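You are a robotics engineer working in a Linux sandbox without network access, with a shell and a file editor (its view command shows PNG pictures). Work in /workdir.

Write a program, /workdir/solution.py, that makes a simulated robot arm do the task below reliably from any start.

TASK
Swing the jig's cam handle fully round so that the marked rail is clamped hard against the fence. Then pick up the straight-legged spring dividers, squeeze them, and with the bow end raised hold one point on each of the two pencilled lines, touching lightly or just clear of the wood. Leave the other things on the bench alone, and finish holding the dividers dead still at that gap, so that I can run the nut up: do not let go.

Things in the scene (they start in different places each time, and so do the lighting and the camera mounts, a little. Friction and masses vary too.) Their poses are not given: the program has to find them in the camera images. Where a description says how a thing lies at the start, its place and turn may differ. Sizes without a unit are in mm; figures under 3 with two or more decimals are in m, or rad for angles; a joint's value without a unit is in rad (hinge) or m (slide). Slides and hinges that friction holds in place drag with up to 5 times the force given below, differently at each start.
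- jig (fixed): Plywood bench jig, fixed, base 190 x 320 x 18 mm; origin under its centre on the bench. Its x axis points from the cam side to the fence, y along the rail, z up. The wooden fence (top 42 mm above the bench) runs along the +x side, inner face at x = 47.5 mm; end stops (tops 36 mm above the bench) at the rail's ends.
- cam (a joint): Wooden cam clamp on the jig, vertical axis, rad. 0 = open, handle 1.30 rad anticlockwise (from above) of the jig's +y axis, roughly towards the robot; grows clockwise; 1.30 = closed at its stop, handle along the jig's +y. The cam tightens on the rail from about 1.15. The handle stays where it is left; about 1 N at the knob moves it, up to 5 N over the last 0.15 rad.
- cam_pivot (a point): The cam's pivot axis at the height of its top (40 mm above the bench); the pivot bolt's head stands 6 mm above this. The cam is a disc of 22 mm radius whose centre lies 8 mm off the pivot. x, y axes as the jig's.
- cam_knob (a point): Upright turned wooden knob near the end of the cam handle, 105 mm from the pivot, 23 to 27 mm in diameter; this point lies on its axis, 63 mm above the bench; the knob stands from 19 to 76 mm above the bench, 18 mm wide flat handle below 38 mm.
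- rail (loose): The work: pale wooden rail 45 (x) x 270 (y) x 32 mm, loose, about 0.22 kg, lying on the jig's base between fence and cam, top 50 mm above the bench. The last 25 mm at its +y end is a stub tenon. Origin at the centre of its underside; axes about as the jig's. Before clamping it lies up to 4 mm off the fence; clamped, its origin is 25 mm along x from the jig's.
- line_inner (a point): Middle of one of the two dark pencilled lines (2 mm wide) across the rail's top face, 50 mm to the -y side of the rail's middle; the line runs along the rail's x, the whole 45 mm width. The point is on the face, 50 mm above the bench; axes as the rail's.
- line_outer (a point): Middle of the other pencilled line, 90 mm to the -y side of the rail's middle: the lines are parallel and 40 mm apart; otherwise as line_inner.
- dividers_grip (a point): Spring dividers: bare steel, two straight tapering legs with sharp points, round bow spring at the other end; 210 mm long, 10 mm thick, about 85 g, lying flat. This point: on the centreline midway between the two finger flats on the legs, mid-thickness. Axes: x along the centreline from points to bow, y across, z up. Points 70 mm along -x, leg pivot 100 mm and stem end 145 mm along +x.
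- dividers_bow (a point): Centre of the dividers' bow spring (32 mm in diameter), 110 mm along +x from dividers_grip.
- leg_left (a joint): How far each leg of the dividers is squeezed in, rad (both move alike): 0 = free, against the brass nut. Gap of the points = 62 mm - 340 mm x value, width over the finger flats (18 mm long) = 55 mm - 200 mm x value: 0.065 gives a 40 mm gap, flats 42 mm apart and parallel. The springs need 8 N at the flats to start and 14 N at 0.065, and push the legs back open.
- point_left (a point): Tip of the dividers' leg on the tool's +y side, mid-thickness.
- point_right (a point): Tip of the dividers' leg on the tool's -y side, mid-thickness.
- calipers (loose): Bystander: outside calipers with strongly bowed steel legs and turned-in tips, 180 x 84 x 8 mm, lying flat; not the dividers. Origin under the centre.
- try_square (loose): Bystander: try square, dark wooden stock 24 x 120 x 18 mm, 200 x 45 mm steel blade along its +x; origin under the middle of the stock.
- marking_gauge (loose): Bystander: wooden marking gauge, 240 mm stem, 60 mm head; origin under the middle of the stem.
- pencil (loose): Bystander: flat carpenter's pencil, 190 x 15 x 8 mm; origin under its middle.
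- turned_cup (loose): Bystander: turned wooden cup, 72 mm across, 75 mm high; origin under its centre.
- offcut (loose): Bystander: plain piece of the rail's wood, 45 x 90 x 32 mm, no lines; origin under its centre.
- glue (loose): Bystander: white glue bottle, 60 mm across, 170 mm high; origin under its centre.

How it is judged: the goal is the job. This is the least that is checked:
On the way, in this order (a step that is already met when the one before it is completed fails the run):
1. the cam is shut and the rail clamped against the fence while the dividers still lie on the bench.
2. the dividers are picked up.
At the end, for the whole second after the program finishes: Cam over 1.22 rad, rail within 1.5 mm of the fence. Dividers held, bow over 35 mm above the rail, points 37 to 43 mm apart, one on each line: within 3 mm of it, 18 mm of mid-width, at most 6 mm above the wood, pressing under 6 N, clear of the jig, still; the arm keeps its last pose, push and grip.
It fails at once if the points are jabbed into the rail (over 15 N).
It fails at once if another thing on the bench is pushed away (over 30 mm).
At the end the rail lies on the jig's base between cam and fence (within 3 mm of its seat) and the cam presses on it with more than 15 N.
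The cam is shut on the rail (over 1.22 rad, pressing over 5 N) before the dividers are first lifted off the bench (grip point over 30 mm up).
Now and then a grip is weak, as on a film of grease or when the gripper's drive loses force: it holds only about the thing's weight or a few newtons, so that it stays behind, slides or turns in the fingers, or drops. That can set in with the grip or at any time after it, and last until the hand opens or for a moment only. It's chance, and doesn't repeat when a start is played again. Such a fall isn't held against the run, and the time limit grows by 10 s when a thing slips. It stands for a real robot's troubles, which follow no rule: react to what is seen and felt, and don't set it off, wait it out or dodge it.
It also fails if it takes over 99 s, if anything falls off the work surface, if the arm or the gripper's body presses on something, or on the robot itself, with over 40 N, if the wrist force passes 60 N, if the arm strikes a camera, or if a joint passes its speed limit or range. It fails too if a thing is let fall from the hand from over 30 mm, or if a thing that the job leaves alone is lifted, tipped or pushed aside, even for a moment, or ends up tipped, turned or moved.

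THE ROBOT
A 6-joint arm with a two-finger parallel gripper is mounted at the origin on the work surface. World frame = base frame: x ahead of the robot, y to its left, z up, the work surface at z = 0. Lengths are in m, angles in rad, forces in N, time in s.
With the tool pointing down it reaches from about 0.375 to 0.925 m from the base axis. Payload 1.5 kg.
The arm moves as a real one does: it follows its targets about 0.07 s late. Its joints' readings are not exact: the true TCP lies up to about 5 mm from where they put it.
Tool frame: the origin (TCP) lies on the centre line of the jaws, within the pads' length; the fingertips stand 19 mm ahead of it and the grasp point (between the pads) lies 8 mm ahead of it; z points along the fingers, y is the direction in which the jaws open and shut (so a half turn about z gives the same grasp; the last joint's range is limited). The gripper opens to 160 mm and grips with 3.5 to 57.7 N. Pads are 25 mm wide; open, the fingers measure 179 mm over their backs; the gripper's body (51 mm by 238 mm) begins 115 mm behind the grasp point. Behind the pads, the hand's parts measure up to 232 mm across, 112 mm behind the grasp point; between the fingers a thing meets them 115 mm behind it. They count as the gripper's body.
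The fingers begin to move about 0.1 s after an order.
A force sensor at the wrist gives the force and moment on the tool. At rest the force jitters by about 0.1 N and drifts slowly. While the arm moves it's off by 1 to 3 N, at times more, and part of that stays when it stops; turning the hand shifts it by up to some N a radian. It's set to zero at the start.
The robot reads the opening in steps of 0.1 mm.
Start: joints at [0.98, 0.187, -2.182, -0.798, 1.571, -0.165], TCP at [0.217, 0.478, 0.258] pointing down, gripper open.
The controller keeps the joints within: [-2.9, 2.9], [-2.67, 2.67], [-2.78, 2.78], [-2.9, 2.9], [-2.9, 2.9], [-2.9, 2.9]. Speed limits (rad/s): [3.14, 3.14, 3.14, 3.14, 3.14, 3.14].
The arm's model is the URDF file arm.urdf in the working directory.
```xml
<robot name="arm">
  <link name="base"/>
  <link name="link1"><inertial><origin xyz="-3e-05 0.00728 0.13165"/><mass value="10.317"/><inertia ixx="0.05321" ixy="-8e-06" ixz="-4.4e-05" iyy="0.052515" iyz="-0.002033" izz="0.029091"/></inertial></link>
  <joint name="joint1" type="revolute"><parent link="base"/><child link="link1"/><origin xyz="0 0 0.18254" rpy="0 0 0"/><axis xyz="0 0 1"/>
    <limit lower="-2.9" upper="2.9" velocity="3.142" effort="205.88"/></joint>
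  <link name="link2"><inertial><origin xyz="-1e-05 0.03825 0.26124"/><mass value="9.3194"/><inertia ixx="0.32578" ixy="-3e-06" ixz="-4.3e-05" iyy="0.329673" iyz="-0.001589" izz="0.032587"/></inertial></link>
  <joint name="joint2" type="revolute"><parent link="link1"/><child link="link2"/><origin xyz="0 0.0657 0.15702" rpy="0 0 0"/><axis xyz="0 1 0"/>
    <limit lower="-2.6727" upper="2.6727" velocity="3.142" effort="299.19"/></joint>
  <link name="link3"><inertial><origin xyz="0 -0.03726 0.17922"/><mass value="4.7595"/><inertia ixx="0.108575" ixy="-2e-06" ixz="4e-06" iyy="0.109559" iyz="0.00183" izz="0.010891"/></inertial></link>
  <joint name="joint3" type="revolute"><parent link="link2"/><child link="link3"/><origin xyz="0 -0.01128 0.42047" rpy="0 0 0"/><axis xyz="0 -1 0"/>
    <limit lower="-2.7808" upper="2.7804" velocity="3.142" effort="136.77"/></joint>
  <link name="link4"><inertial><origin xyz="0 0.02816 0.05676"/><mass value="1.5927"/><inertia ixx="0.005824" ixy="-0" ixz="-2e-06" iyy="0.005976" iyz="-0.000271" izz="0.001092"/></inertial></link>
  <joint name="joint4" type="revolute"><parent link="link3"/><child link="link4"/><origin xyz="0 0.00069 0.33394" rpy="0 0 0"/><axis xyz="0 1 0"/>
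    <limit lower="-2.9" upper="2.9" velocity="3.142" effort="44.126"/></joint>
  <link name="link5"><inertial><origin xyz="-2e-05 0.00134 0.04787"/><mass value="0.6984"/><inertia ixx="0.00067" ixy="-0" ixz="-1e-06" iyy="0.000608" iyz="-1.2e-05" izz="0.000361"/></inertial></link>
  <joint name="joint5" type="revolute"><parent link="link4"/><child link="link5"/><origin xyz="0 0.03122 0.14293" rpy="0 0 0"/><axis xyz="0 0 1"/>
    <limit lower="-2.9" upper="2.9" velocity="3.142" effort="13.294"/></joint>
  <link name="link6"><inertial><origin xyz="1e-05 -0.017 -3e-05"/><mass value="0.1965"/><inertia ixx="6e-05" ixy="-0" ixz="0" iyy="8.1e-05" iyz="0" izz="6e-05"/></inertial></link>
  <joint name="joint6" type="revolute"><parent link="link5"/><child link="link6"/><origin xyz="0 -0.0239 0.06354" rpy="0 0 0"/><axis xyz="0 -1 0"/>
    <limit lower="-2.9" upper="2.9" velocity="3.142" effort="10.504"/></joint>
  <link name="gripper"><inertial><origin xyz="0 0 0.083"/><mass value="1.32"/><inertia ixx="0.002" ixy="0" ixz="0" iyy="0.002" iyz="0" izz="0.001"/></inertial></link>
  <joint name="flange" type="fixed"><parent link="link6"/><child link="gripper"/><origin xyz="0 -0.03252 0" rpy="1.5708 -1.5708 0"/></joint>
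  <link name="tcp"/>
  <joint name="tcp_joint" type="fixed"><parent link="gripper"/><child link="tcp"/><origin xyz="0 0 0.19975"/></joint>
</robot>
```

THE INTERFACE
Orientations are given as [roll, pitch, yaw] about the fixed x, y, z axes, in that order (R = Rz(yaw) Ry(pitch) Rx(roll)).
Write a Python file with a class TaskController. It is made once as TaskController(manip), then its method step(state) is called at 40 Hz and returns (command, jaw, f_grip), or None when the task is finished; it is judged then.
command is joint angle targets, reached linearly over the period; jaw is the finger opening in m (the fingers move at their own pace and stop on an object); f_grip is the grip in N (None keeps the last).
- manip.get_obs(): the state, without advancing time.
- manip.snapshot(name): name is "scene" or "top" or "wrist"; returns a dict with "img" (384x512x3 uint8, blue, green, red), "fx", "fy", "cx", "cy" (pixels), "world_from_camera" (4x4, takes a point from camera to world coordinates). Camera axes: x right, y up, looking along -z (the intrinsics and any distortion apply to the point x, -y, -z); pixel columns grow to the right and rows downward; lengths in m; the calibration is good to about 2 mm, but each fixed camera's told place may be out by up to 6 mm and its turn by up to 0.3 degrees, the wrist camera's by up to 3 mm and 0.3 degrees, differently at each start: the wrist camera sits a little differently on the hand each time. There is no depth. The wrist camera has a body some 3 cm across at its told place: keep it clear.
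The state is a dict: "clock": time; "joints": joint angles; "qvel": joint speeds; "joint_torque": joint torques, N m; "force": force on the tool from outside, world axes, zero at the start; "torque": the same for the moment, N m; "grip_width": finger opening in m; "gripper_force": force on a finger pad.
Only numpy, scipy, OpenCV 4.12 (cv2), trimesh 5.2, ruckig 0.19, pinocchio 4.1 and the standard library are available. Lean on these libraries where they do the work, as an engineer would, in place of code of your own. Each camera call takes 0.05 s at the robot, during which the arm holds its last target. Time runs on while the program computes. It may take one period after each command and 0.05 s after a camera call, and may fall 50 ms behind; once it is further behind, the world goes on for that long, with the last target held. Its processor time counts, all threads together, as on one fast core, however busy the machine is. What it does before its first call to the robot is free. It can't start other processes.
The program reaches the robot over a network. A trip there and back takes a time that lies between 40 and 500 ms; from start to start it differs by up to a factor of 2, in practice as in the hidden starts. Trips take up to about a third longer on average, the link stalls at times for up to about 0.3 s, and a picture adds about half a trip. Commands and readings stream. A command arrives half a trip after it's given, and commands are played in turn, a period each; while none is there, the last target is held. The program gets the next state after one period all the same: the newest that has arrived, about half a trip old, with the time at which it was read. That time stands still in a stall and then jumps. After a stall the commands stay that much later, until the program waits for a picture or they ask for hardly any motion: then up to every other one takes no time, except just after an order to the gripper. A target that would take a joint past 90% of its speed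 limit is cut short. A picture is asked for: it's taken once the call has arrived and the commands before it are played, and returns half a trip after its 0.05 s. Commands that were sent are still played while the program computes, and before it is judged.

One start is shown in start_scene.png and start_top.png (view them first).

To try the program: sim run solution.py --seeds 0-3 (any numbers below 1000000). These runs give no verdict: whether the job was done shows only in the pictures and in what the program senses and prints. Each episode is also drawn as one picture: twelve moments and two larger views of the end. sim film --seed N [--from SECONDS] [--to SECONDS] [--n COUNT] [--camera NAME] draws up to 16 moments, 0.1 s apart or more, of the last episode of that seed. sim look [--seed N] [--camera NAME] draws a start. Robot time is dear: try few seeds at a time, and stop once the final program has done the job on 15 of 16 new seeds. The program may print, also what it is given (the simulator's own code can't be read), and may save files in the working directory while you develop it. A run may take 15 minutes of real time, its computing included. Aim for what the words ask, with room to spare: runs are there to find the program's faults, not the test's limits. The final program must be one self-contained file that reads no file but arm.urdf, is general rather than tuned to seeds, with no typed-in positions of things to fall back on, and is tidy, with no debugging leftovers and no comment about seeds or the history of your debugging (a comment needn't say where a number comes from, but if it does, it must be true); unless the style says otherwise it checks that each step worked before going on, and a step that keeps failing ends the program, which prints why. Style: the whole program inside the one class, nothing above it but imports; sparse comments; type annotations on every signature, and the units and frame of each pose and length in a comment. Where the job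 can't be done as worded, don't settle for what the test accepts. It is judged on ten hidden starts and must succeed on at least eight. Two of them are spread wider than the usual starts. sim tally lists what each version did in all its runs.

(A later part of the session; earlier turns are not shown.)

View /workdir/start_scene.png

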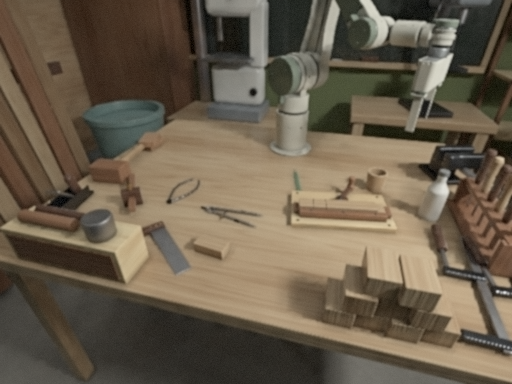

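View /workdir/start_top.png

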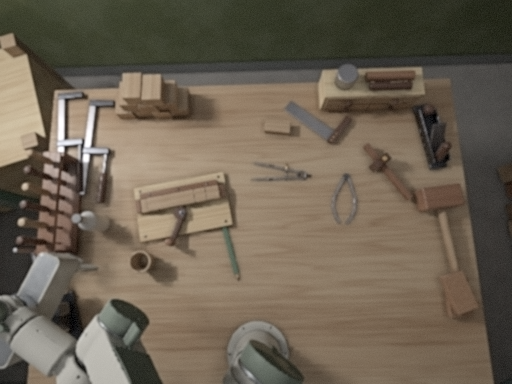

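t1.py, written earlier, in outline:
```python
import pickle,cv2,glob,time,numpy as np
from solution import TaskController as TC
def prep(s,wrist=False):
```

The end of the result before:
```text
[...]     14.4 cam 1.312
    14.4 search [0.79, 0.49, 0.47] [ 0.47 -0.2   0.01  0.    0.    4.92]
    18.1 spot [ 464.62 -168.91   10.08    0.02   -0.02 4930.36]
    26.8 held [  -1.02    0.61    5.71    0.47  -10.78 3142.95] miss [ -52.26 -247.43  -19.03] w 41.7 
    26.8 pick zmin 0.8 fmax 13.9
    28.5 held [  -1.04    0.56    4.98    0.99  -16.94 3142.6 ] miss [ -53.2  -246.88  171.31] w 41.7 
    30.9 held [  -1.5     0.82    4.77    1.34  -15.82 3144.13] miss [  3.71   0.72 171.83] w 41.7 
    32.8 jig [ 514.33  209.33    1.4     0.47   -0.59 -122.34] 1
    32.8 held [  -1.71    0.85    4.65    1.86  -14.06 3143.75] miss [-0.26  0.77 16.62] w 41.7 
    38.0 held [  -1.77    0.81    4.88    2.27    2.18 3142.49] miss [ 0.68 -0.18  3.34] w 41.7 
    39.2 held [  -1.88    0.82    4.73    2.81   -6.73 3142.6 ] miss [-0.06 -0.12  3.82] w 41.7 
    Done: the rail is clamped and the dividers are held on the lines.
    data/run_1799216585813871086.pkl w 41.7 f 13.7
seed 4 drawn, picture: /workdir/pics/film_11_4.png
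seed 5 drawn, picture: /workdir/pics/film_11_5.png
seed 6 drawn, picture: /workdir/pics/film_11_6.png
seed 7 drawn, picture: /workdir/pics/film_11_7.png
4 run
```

```bash
cd /workdir; cat > t11.py <<'E'
from t1 import *
np.set_printoptions(precision=3,suppress=True,linewidth=200)
d=pickle.load(open('data/run_1799216546994218061.pkl','rb')); S=d['shots']
s=S[1]; s['camera']=s['hand']@d['mount']; c._add_layers(s)
m=c._search_jig(s,np.array([.6,.24]),.04,.02+np.arange(-.14,.15,.02),.002); print(m)
out=[draw(s,c._apply(c._matrix(m[0][1]),c.SCREWS),k=1), S[0]['img']]
for f in ('data/run_1799216590419493358.pkl','data/run_1799216585813871086.pkl'):
    s=pickle.load(open(f,'rb'))['shots'][-3]; out.append(draw(s,c._apply(c._matrix(s['jig']),c.SCREWS),k=1))
cv2.imwrite('m.png',np.hstack(out))
d=pickle.load(open('data/run_1799216585666438131.pkl','rb')); S=d['shots']; out=[]
for s in S[-4:]:
    c._add_layers(s); c.state=s['st']; c.held=s['held']; h,sh=c._fit_dividers(s,c.held,[0.003, 0.0007, 0.001, 0.005, 0.1, 0.02],.065,s['hand'])
    k=c._dividers(.065); p,f,v=c._fit(s,s['steel'],lambda p:c._placed(s['hand']@c._matrix(p),k),c.held,[0.003, 0.0007, 0.001, 0.005, 0.1, 0.02],(8,4,2.5,2.5),.05)
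    out.append(draw(s,c._placed(s['hand']@c._matrix(h),k),f,k=4)[:,740:1260])
cv2.imwrite('m2.png',np.hstack(out))
for l in d['log'][-330::12]: print(l['tag'],l['target'][2]*1e3,l['force'])
E
python t11.py
```

View /workdir/m.png

View /workdir/m2.png

```text
[(0.40744900703430176, array([ 0.606,  0.248,  0.   ,  0.   ,  0.   , -0.02 ]))]
present/move 219.80339578306342 [ 0.149  0.795 -1.082]
present/move 203.28971010305202 [ 0.225  0.915 -1.329]
present/move 158.80096699638435 [0.986 0.388 0.249]
present/move 115.85092531967943 [ 0.108  0.838 -1.629]
present/move 101.84312482560742 [-1.219  0.96  -0.614]
present/touch 101.77505266988159 [ 0.185  0.8   -1.418]
present/touch 97.34024034834592 [ 0.171  0.632 -0.823]
present/touch 96.64712764493011 [ 0.064  0.157 -1.308]
present/touch 96.6369521051282 [ 0.215  0.36  -0.931]
present/touch 94.64712770813037 [ 0.117  0.544 -0.982]
present/touch 94.64712770813037 [ 0.349  0.546 -1.272]
present/touch 93.66705684789704 [ 0.178  0.531 -0.916]
present/touch 93.14712775553058 [ 0.258  0.153 -0.733]
present/touch 93.13949610067915 [-0.096  0.688 -1.456]
present/touch 91.64712780293077 [ 0.313  0.532 -1.085]
present/touch 91.64712780293077 [-0.037  0.419 -1.406]
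present/touch 90.66705694269744 [-0.151  0.447 -1.12 ]
present/touch 90.14712785033097 [ 0.316  0.163 -0.743]
present/touch 90.13949619547955 [ 0.216  0.758 -1.231]
present/touch 88.64712789773118 [ 0.263  0.575 -0.973]
present/touch 88.64712789773118 [ 0.244  0.431 -1.37 ]
present/touch 87.66705703749784 [ 0.071  0.58  -1.279]
present/touch 87.14712794513139 [ 0.386  0.311 -1.018]
present/touch 87.14712794513139 [ 0.176  0.42  -0.11 ]
present/look 87.14712794513139 [ 0.077  0.415 -0.151]
present/move 88.44051384405114 [-0.02   0.247 -0.059]
present/settle 88.44712794513137 [ 0.717  0.364 -0.494]
present/look 88.44712794513137 [ 0.185  0.621 -0.743]
```

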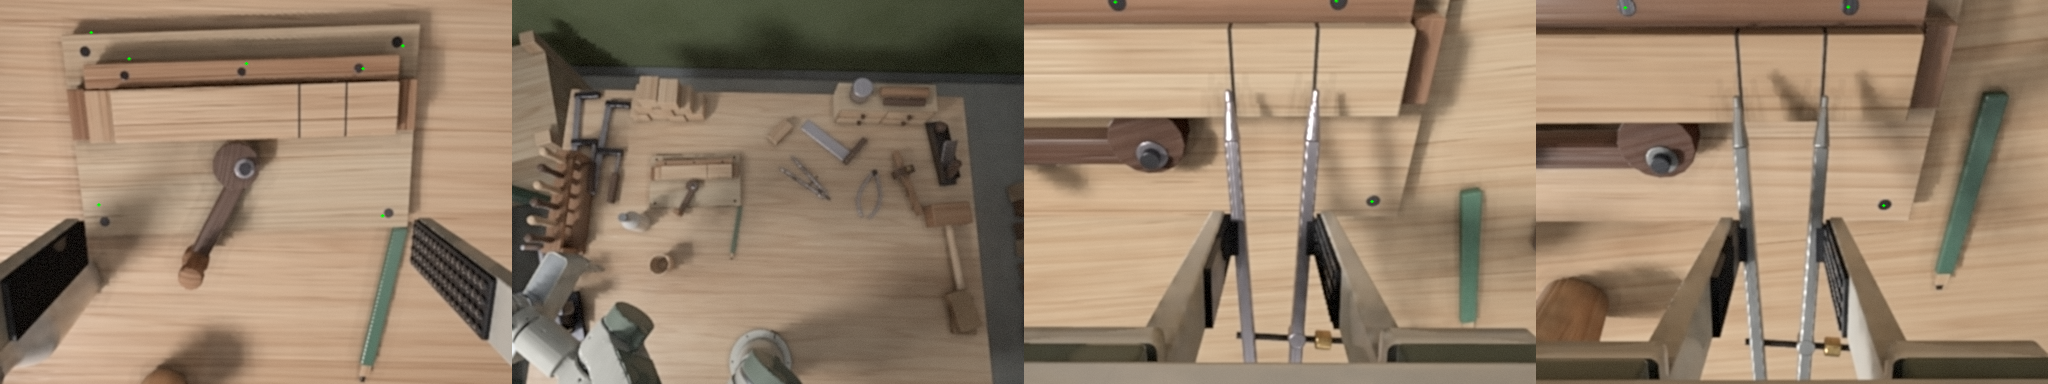

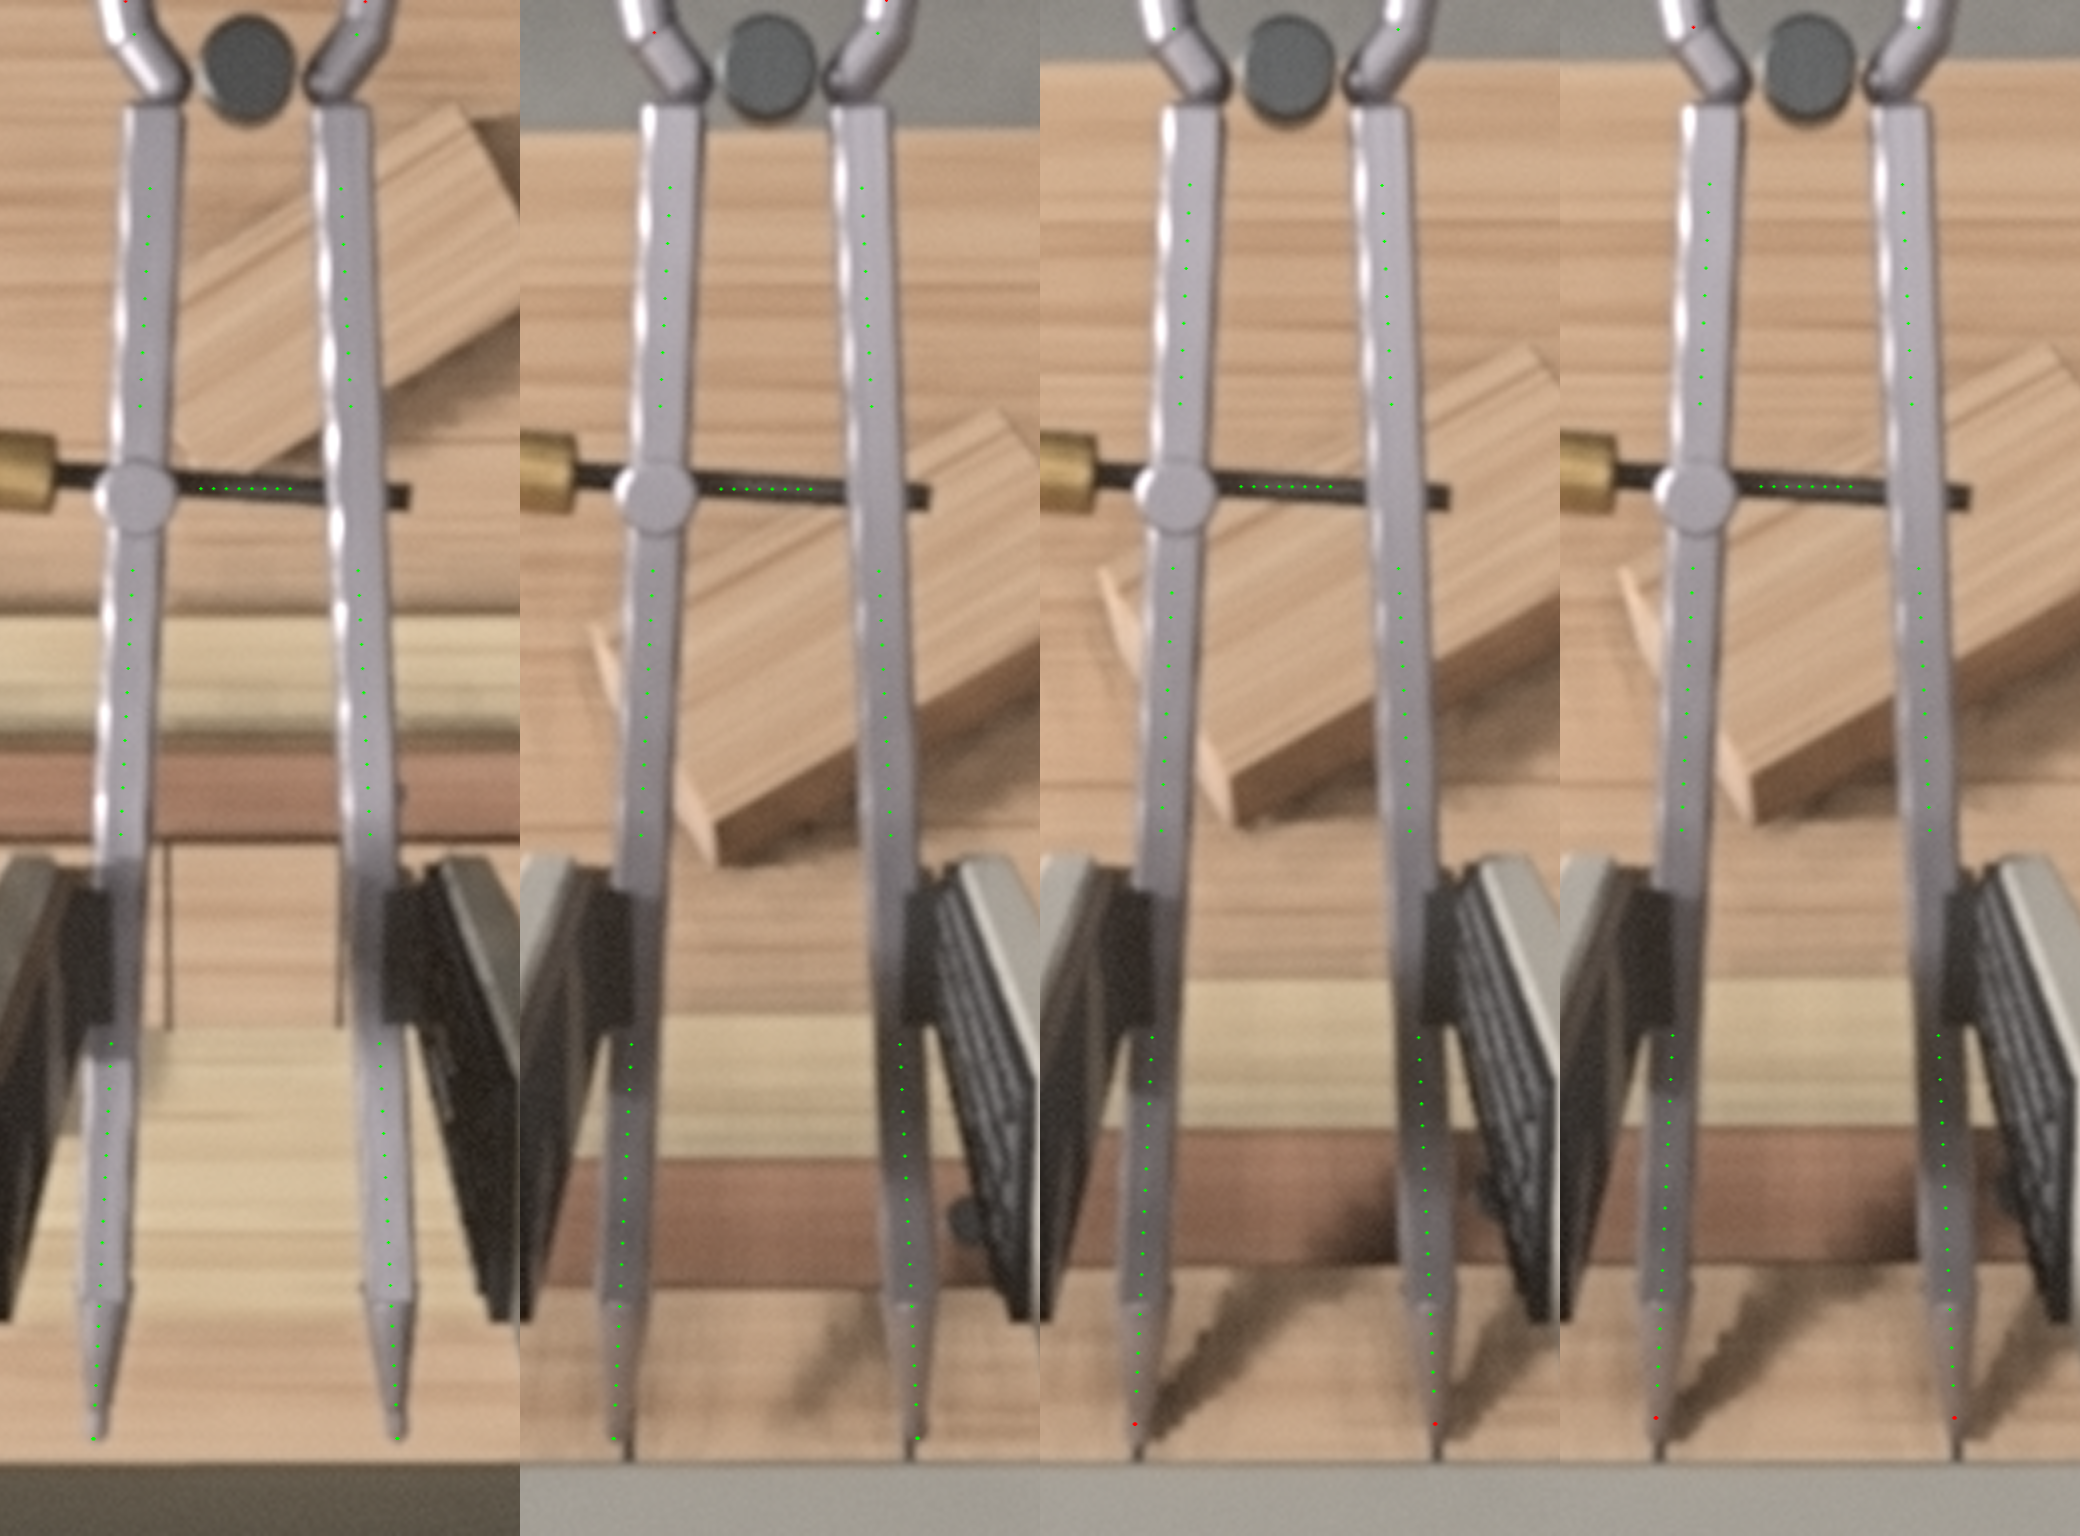

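```bash
cd /workdir; for s in $(seq 100 117); do sim look --seed $s --camera top; done >/dev/null; ls pics | grep look | wc -l; cat > t12.py <<'E'
from t1 import *
np.set_printoptions(precision=2,suppress=True,linewidth=200)
tops=[prep(st['top'])]+[prep(pickle.load(open(f,'rb'))['shots'][0]) for f in sorted(glob.glob('data/run_*'))]
for i in range(8,26):
    s=dict(st['top']); s['img']=cv2.imread(f'pics/look_{i}.png'); tops.append(prep(s))
def at(x,y): return x+120,y+180
def mk(vals,crop=0):
    plan=np.zeros((360,240),np.float32)
    cv2.rectangle(plan, at(-95, -160), at(95, 160), vals[0], -1)
    cv2.rectangle(plan, at(2, -152), at(47, 152), vals[1], -1)
    cv2.rectangle(plan, at(47, -135), at(68, 135), vals[1], -1)
    cv2.rectangle(plan, at(0, -137), at(45, 137), vals[2], -1)
    cv2.circle(plan, at(-25, 7), 22, vals[3], -1)
    cv2.line(plan, at(-26, 0), at(-120, 40), vals[3]*.7, 22)
    cv2.circle(plan,at(-26,0),8,vals[4],-1)
    return plan[crop:360-crop,crop:240-crop]
def hp(a,s): return a-cv2.GaussianBlur(a,(0,0),s)
V={'red':lambda s:(s['red'],mk((-.3,.4,0,.25,-.5))),
   'redcrop':lambda s:(s['red'],mk((-.3,.4,0,.25,-.5),24)),
   'redhp':lambda s:(hp(s['red'],5),hp(mk((-.3,.4,0,.25,-.5)),17)),
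   'bothhp':lambda s:(np.dstack([hp(s['red'],5),hp(-np.log(s['luma']),5)*.35]),np.dstack([hp(mk((-.3,.4,0,.25,-.5)),17),hp(mk((0,.3,-.15,.8,.6)),17)*.35]))}
out=[]
for s in tops:
    r=[]
    for k,f in V.items():
        L,P=f(s); m=c._search(s,L,P,.004,np.array([.65,0,.035]),.5,np.arange(-1,1.01,.06)); r.append('%.2f/%.2f %s'%(m[0][0],m[1][0],m[0][1][[0,1,5]]))
    d=c._search_dividers(s,np.array([.65,0,.005]),.5,np.arange(0,6.28,.06),.003)
    print(*r,'| %.2f/%.2f'%(d[0][0],d[1][0]),d[0][1][[0,1,5]])
    im=draw(s,c._placed(c._matrix(d[0][1]),c._dividers(0))[::3],k=1); out.append(draw(s,c._apply(c._matrix(m[0][1]-[0,0,.035,0,0,0]),c.SCREWS),k=1,im=im)[60:310,60:460])
out=out[-20:]; cv2.imwrite('m.png',np.vstack([np.hstack(out[i:i+4]) for i in range(0,20,4)]))
E
python t12.py
```

View /workdir/m.png

```text
25
0.83/0.45 [0.58 0.29 0.02] 0.85/0.51 [0.58 0.29 0.02] 0.75/0.31 [0.58 0.29 0.02] 0.66/0.29 [0.58 0.29 0.02] | 0.75/0.47 [ 0.47 -0.11  1.26]
0.75/0.41 [0.52 0.12 0.02] 0.84/0.65 [0.52 0.12 0.02] 0.65/0.34 [0.52 0.11 0.02] 0.59/0.31 [0.52 0.11 0.02] | 0.79/0.45 [ 0.46 -0.26  1.68]
0.83/0.44 [ 0.59  0.07 -0.16] 0.85/0.59 [ 0.59  0.07 -0.16] 0.76/0.41 [ 0.59  0.07 -0.16] 0.68/0.36 [ 0.59  0.07 -0.16] | 0.76/0.50 [ 0.51 -0.38  3.9 ]
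0.80/0.44 [0.61 0.2  0.02] 0.82/0.57 [0.61 0.2  0.02] 0.73/0.38 [0.61 0.2  0.02] 0.59/0.35 [0.61 0.2  0.02] | 0.76/0.47 [ 0.5  -0.31  0.66]
0.75/0.43 [0.6  0.24 0.08] 0.80/0.53 [0.6  0.24 0.08] 0.65/0.44 [0.6  0.24 0.08] 0.59/0.28 [0.6  0.24 0.08] | 0.76/0.48 [ 0.63 -0.12  4.02]
0.78/0.42 [ 0.64  0.06 -0.04] 0.84/0.58 [ 0.64  0.06 -0.04] 0.66/0.32 [ 0.64  0.06 -0.04] 0.60/0.28 [ 0.64  0.06 -0.04] | 0.66/0.51 [ 0.55 -0.22  6.18]
0.69/0.36 [ 0.51  0.21 -0.1 ] 0.84/0.58 [ 0.51  0.21 -0.1 ] 0.65/0.43 [ 0.51  0.21 -0.1 ] 0.55/0.39 [ 0.51  0.21 -0.1 ] | 0.79/0.49 [ 0.46 -0.17  4.92]
0.41/0.41 [ 0.77 -0.33  0.08] 0.64/0.57 [ 0.78 -0.42  0.02] 0.56/0.40 [ 0.62  0.19 -0.1 ] 0.40/0.34 [ 0.62  0.19 -0.1 ] | 0.76/0.48 [ 0.46 -0.24  0.3 ]
0.77/0.39 [ 0.59  0.16 -0.16] 0.82/0.54 [ 0.59  0.16 -0.16] 0.66/0.40 [ 0.59  0.16 -0.16] 0.57/0.31 [ 0.59  0.16 -0.16] | 0.75/0.47 [ 0.5  -0.12  5.94]
0.82/0.38 [ 0.55  0.06 -0.28] 0.85/0.45 [ 0.56  0.06 -0.28] 0.70/0.43 [ 0.55  0.06 -0.28] 0.65/0.38 [ 0.55  0.06 -0.28] | 0.76/0.41 [ 0.48 -0.27  1.8 ]
0.71/0.41 [0.64 0.12 0.08] 0.80/0.54 [0.64 0.12 0.08] 0.59/0.34 [0.64 0.12 0.08] 0.54/0.30 [0.64 0.12 0.08] | 0.80/0.46 [ 0.38 -0.39  5.04]
0.67/0.45 [0.66 0.16 0.14] 0.75/0.56 [0.66 0.16 0.14] 0.58/0.43 [0.66 0.16 0.14] 0.47/0.37 [0.66 0.16 0.14] | 0.76/0.47 [ 0.52 -0.33  1.8 ]
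0.73/0.33 [ 0.5  0.2 -0.1] 0.80/0.44 [ 0.51  0.2  -0.1 ] 0.66/0.28 [ 0.5  0.2 -0.1] 0.59/0.24 [ 0.5  0.2 -0.1] | 0.80/0.47 [ 0.52 -0.38  4.02]
0.80/0.32 [ 0.59  0.1  -0.04] 0.83/0.53 [ 0.59  0.1  -0.04] 0.73/0.27 [ 0.59  0.1  -0.04] 0.68/0.24 [ 0.59  0.1  -0.04] | 0.74/0.47 [ 0.58 -0.2   0.42]
0.66/0.36 [ 0.64  0.21 -0.1 ] 0.70/0.70 [ 0.76 -0.44 -0.04] 0.57/0.32 [ 0.64  0.21 -0.1 ] 0.44/0.29 [ 0.64  0.21 -0.1 ] | 0.73/0.46 [ 0.42 -0.31  0.36]
0.82/0.41 [0.64 0.04 0.02] 0.86/0.48 [0.64 0.04 0.02] 0.70/0.35 [0.64 0.04 0.02] 0.66/0.25 [0.64 0.04 0.02] | 0.74/0.56 [ 0.42 -0.36  0.06]
0.59/0.42 [0.55 0.11 0.14] 0.64/0.59 [0.55 0.11 0.14] 0.60/0.41 [0.55 0.1  0.14] 0.47/0.36 [0.55 0.1  0.14] | 0.75/0.47 [ 0.53 -0.22  0.66]
0.63/0.45 [0.6  0.24 0.14] 0.69/0.62 [0.6  0.24 0.14] 0.57/0.43 [0.6  0.24 0.14] 0.45/0.39 [0.6  0.24 0.14] | 0.75/0.45 [ 0.5  -0.3   1.38]
0.75/0.39 [ 0.59  0.12 -0.1 ] 0.83/0.56 [ 0.59  0.12 -0.1 ] 0.68/0.28 [ 0.59  0.12 -0.1 ] 0.60/0.26 [ 0.59  0.12 -0.1 ] | 0.53/0.48 [ 0.54 -0.19  5.82]
0.77/0.46 [ 0.58  0.21 -0.04] 0.81/0.55 [0.59 0.21 0.02] 0.67/0.43 [ 0.58  0.21 -0.04] 0.59/0.38 [ 0.58  0.21 -0.04] | 0.75/0.47 [ 0.56 -0.24  0.9 ]
0.85/0.36 [ 0.65  0.19 -0.28] 0.89/0.49 [ 0.65  0.19 -0.28] 0.76/0.42 [ 0.65  0.19 -0.28] 0.68/0.39 [ 0.65  0.19 -0.28] | 0.77/0.50 [ 0.49 -0.15  6.24]
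0.82/0.42 [ 0.61  0.09 -0.22] 0.85/0.56 [ 0.61  0.09 -0.22] 0.73/0.41 [ 0.61  0.09 -0.22] 0.66/0.36 [ 0.61  0.09 -0.22] | 0.76/0.44 [ 0.52 -0.3   2.52]
0.79/0.46 [0.62 0.11 0.14] 0.85/0.59 [0.62 0.11 0.14] 0.67/0.32 [0.62 0.11 0.14] 0.50/0.29 [0.62 0.11 0.14] | 0.75/0.48 [ 0.56 -0.24  0.78]
0.84/0.37 [ 0.67  0.08 -0.1 ] 0.92/0.47 [ 0.67  0.08 -0.1 ] 0.75/0.40 [ 0.67  0.08 -0.1 ] 0.69/0.24 [ 0.67  0.08 -0.1 ] | 0.80/0.53 [ 0.48 -0.28  5.28]
0.69/0.44 [0.53 0.25 0.2 ] 0.85/0.60 [0.53 0.25 0.2 ] 0.69/0.41 [0.53 0.25 0.2 ] 0.56/0.36 [0.53 0.25 0.2 ] | 0.80/0.46 [ 0.47 -0.27  5.52]
0.75/0.39 [ 0.58  0.14 -0.04] 0.79/0.45 [ 0.58  0.14 -0.04] 0.63/0.39 [ 0.58  0.14 -0.04] 0.55/0.36 [ 0.58  0.14 -0.04] | 0.75/0.46 [ 0.5  -0.34  2.82]
```

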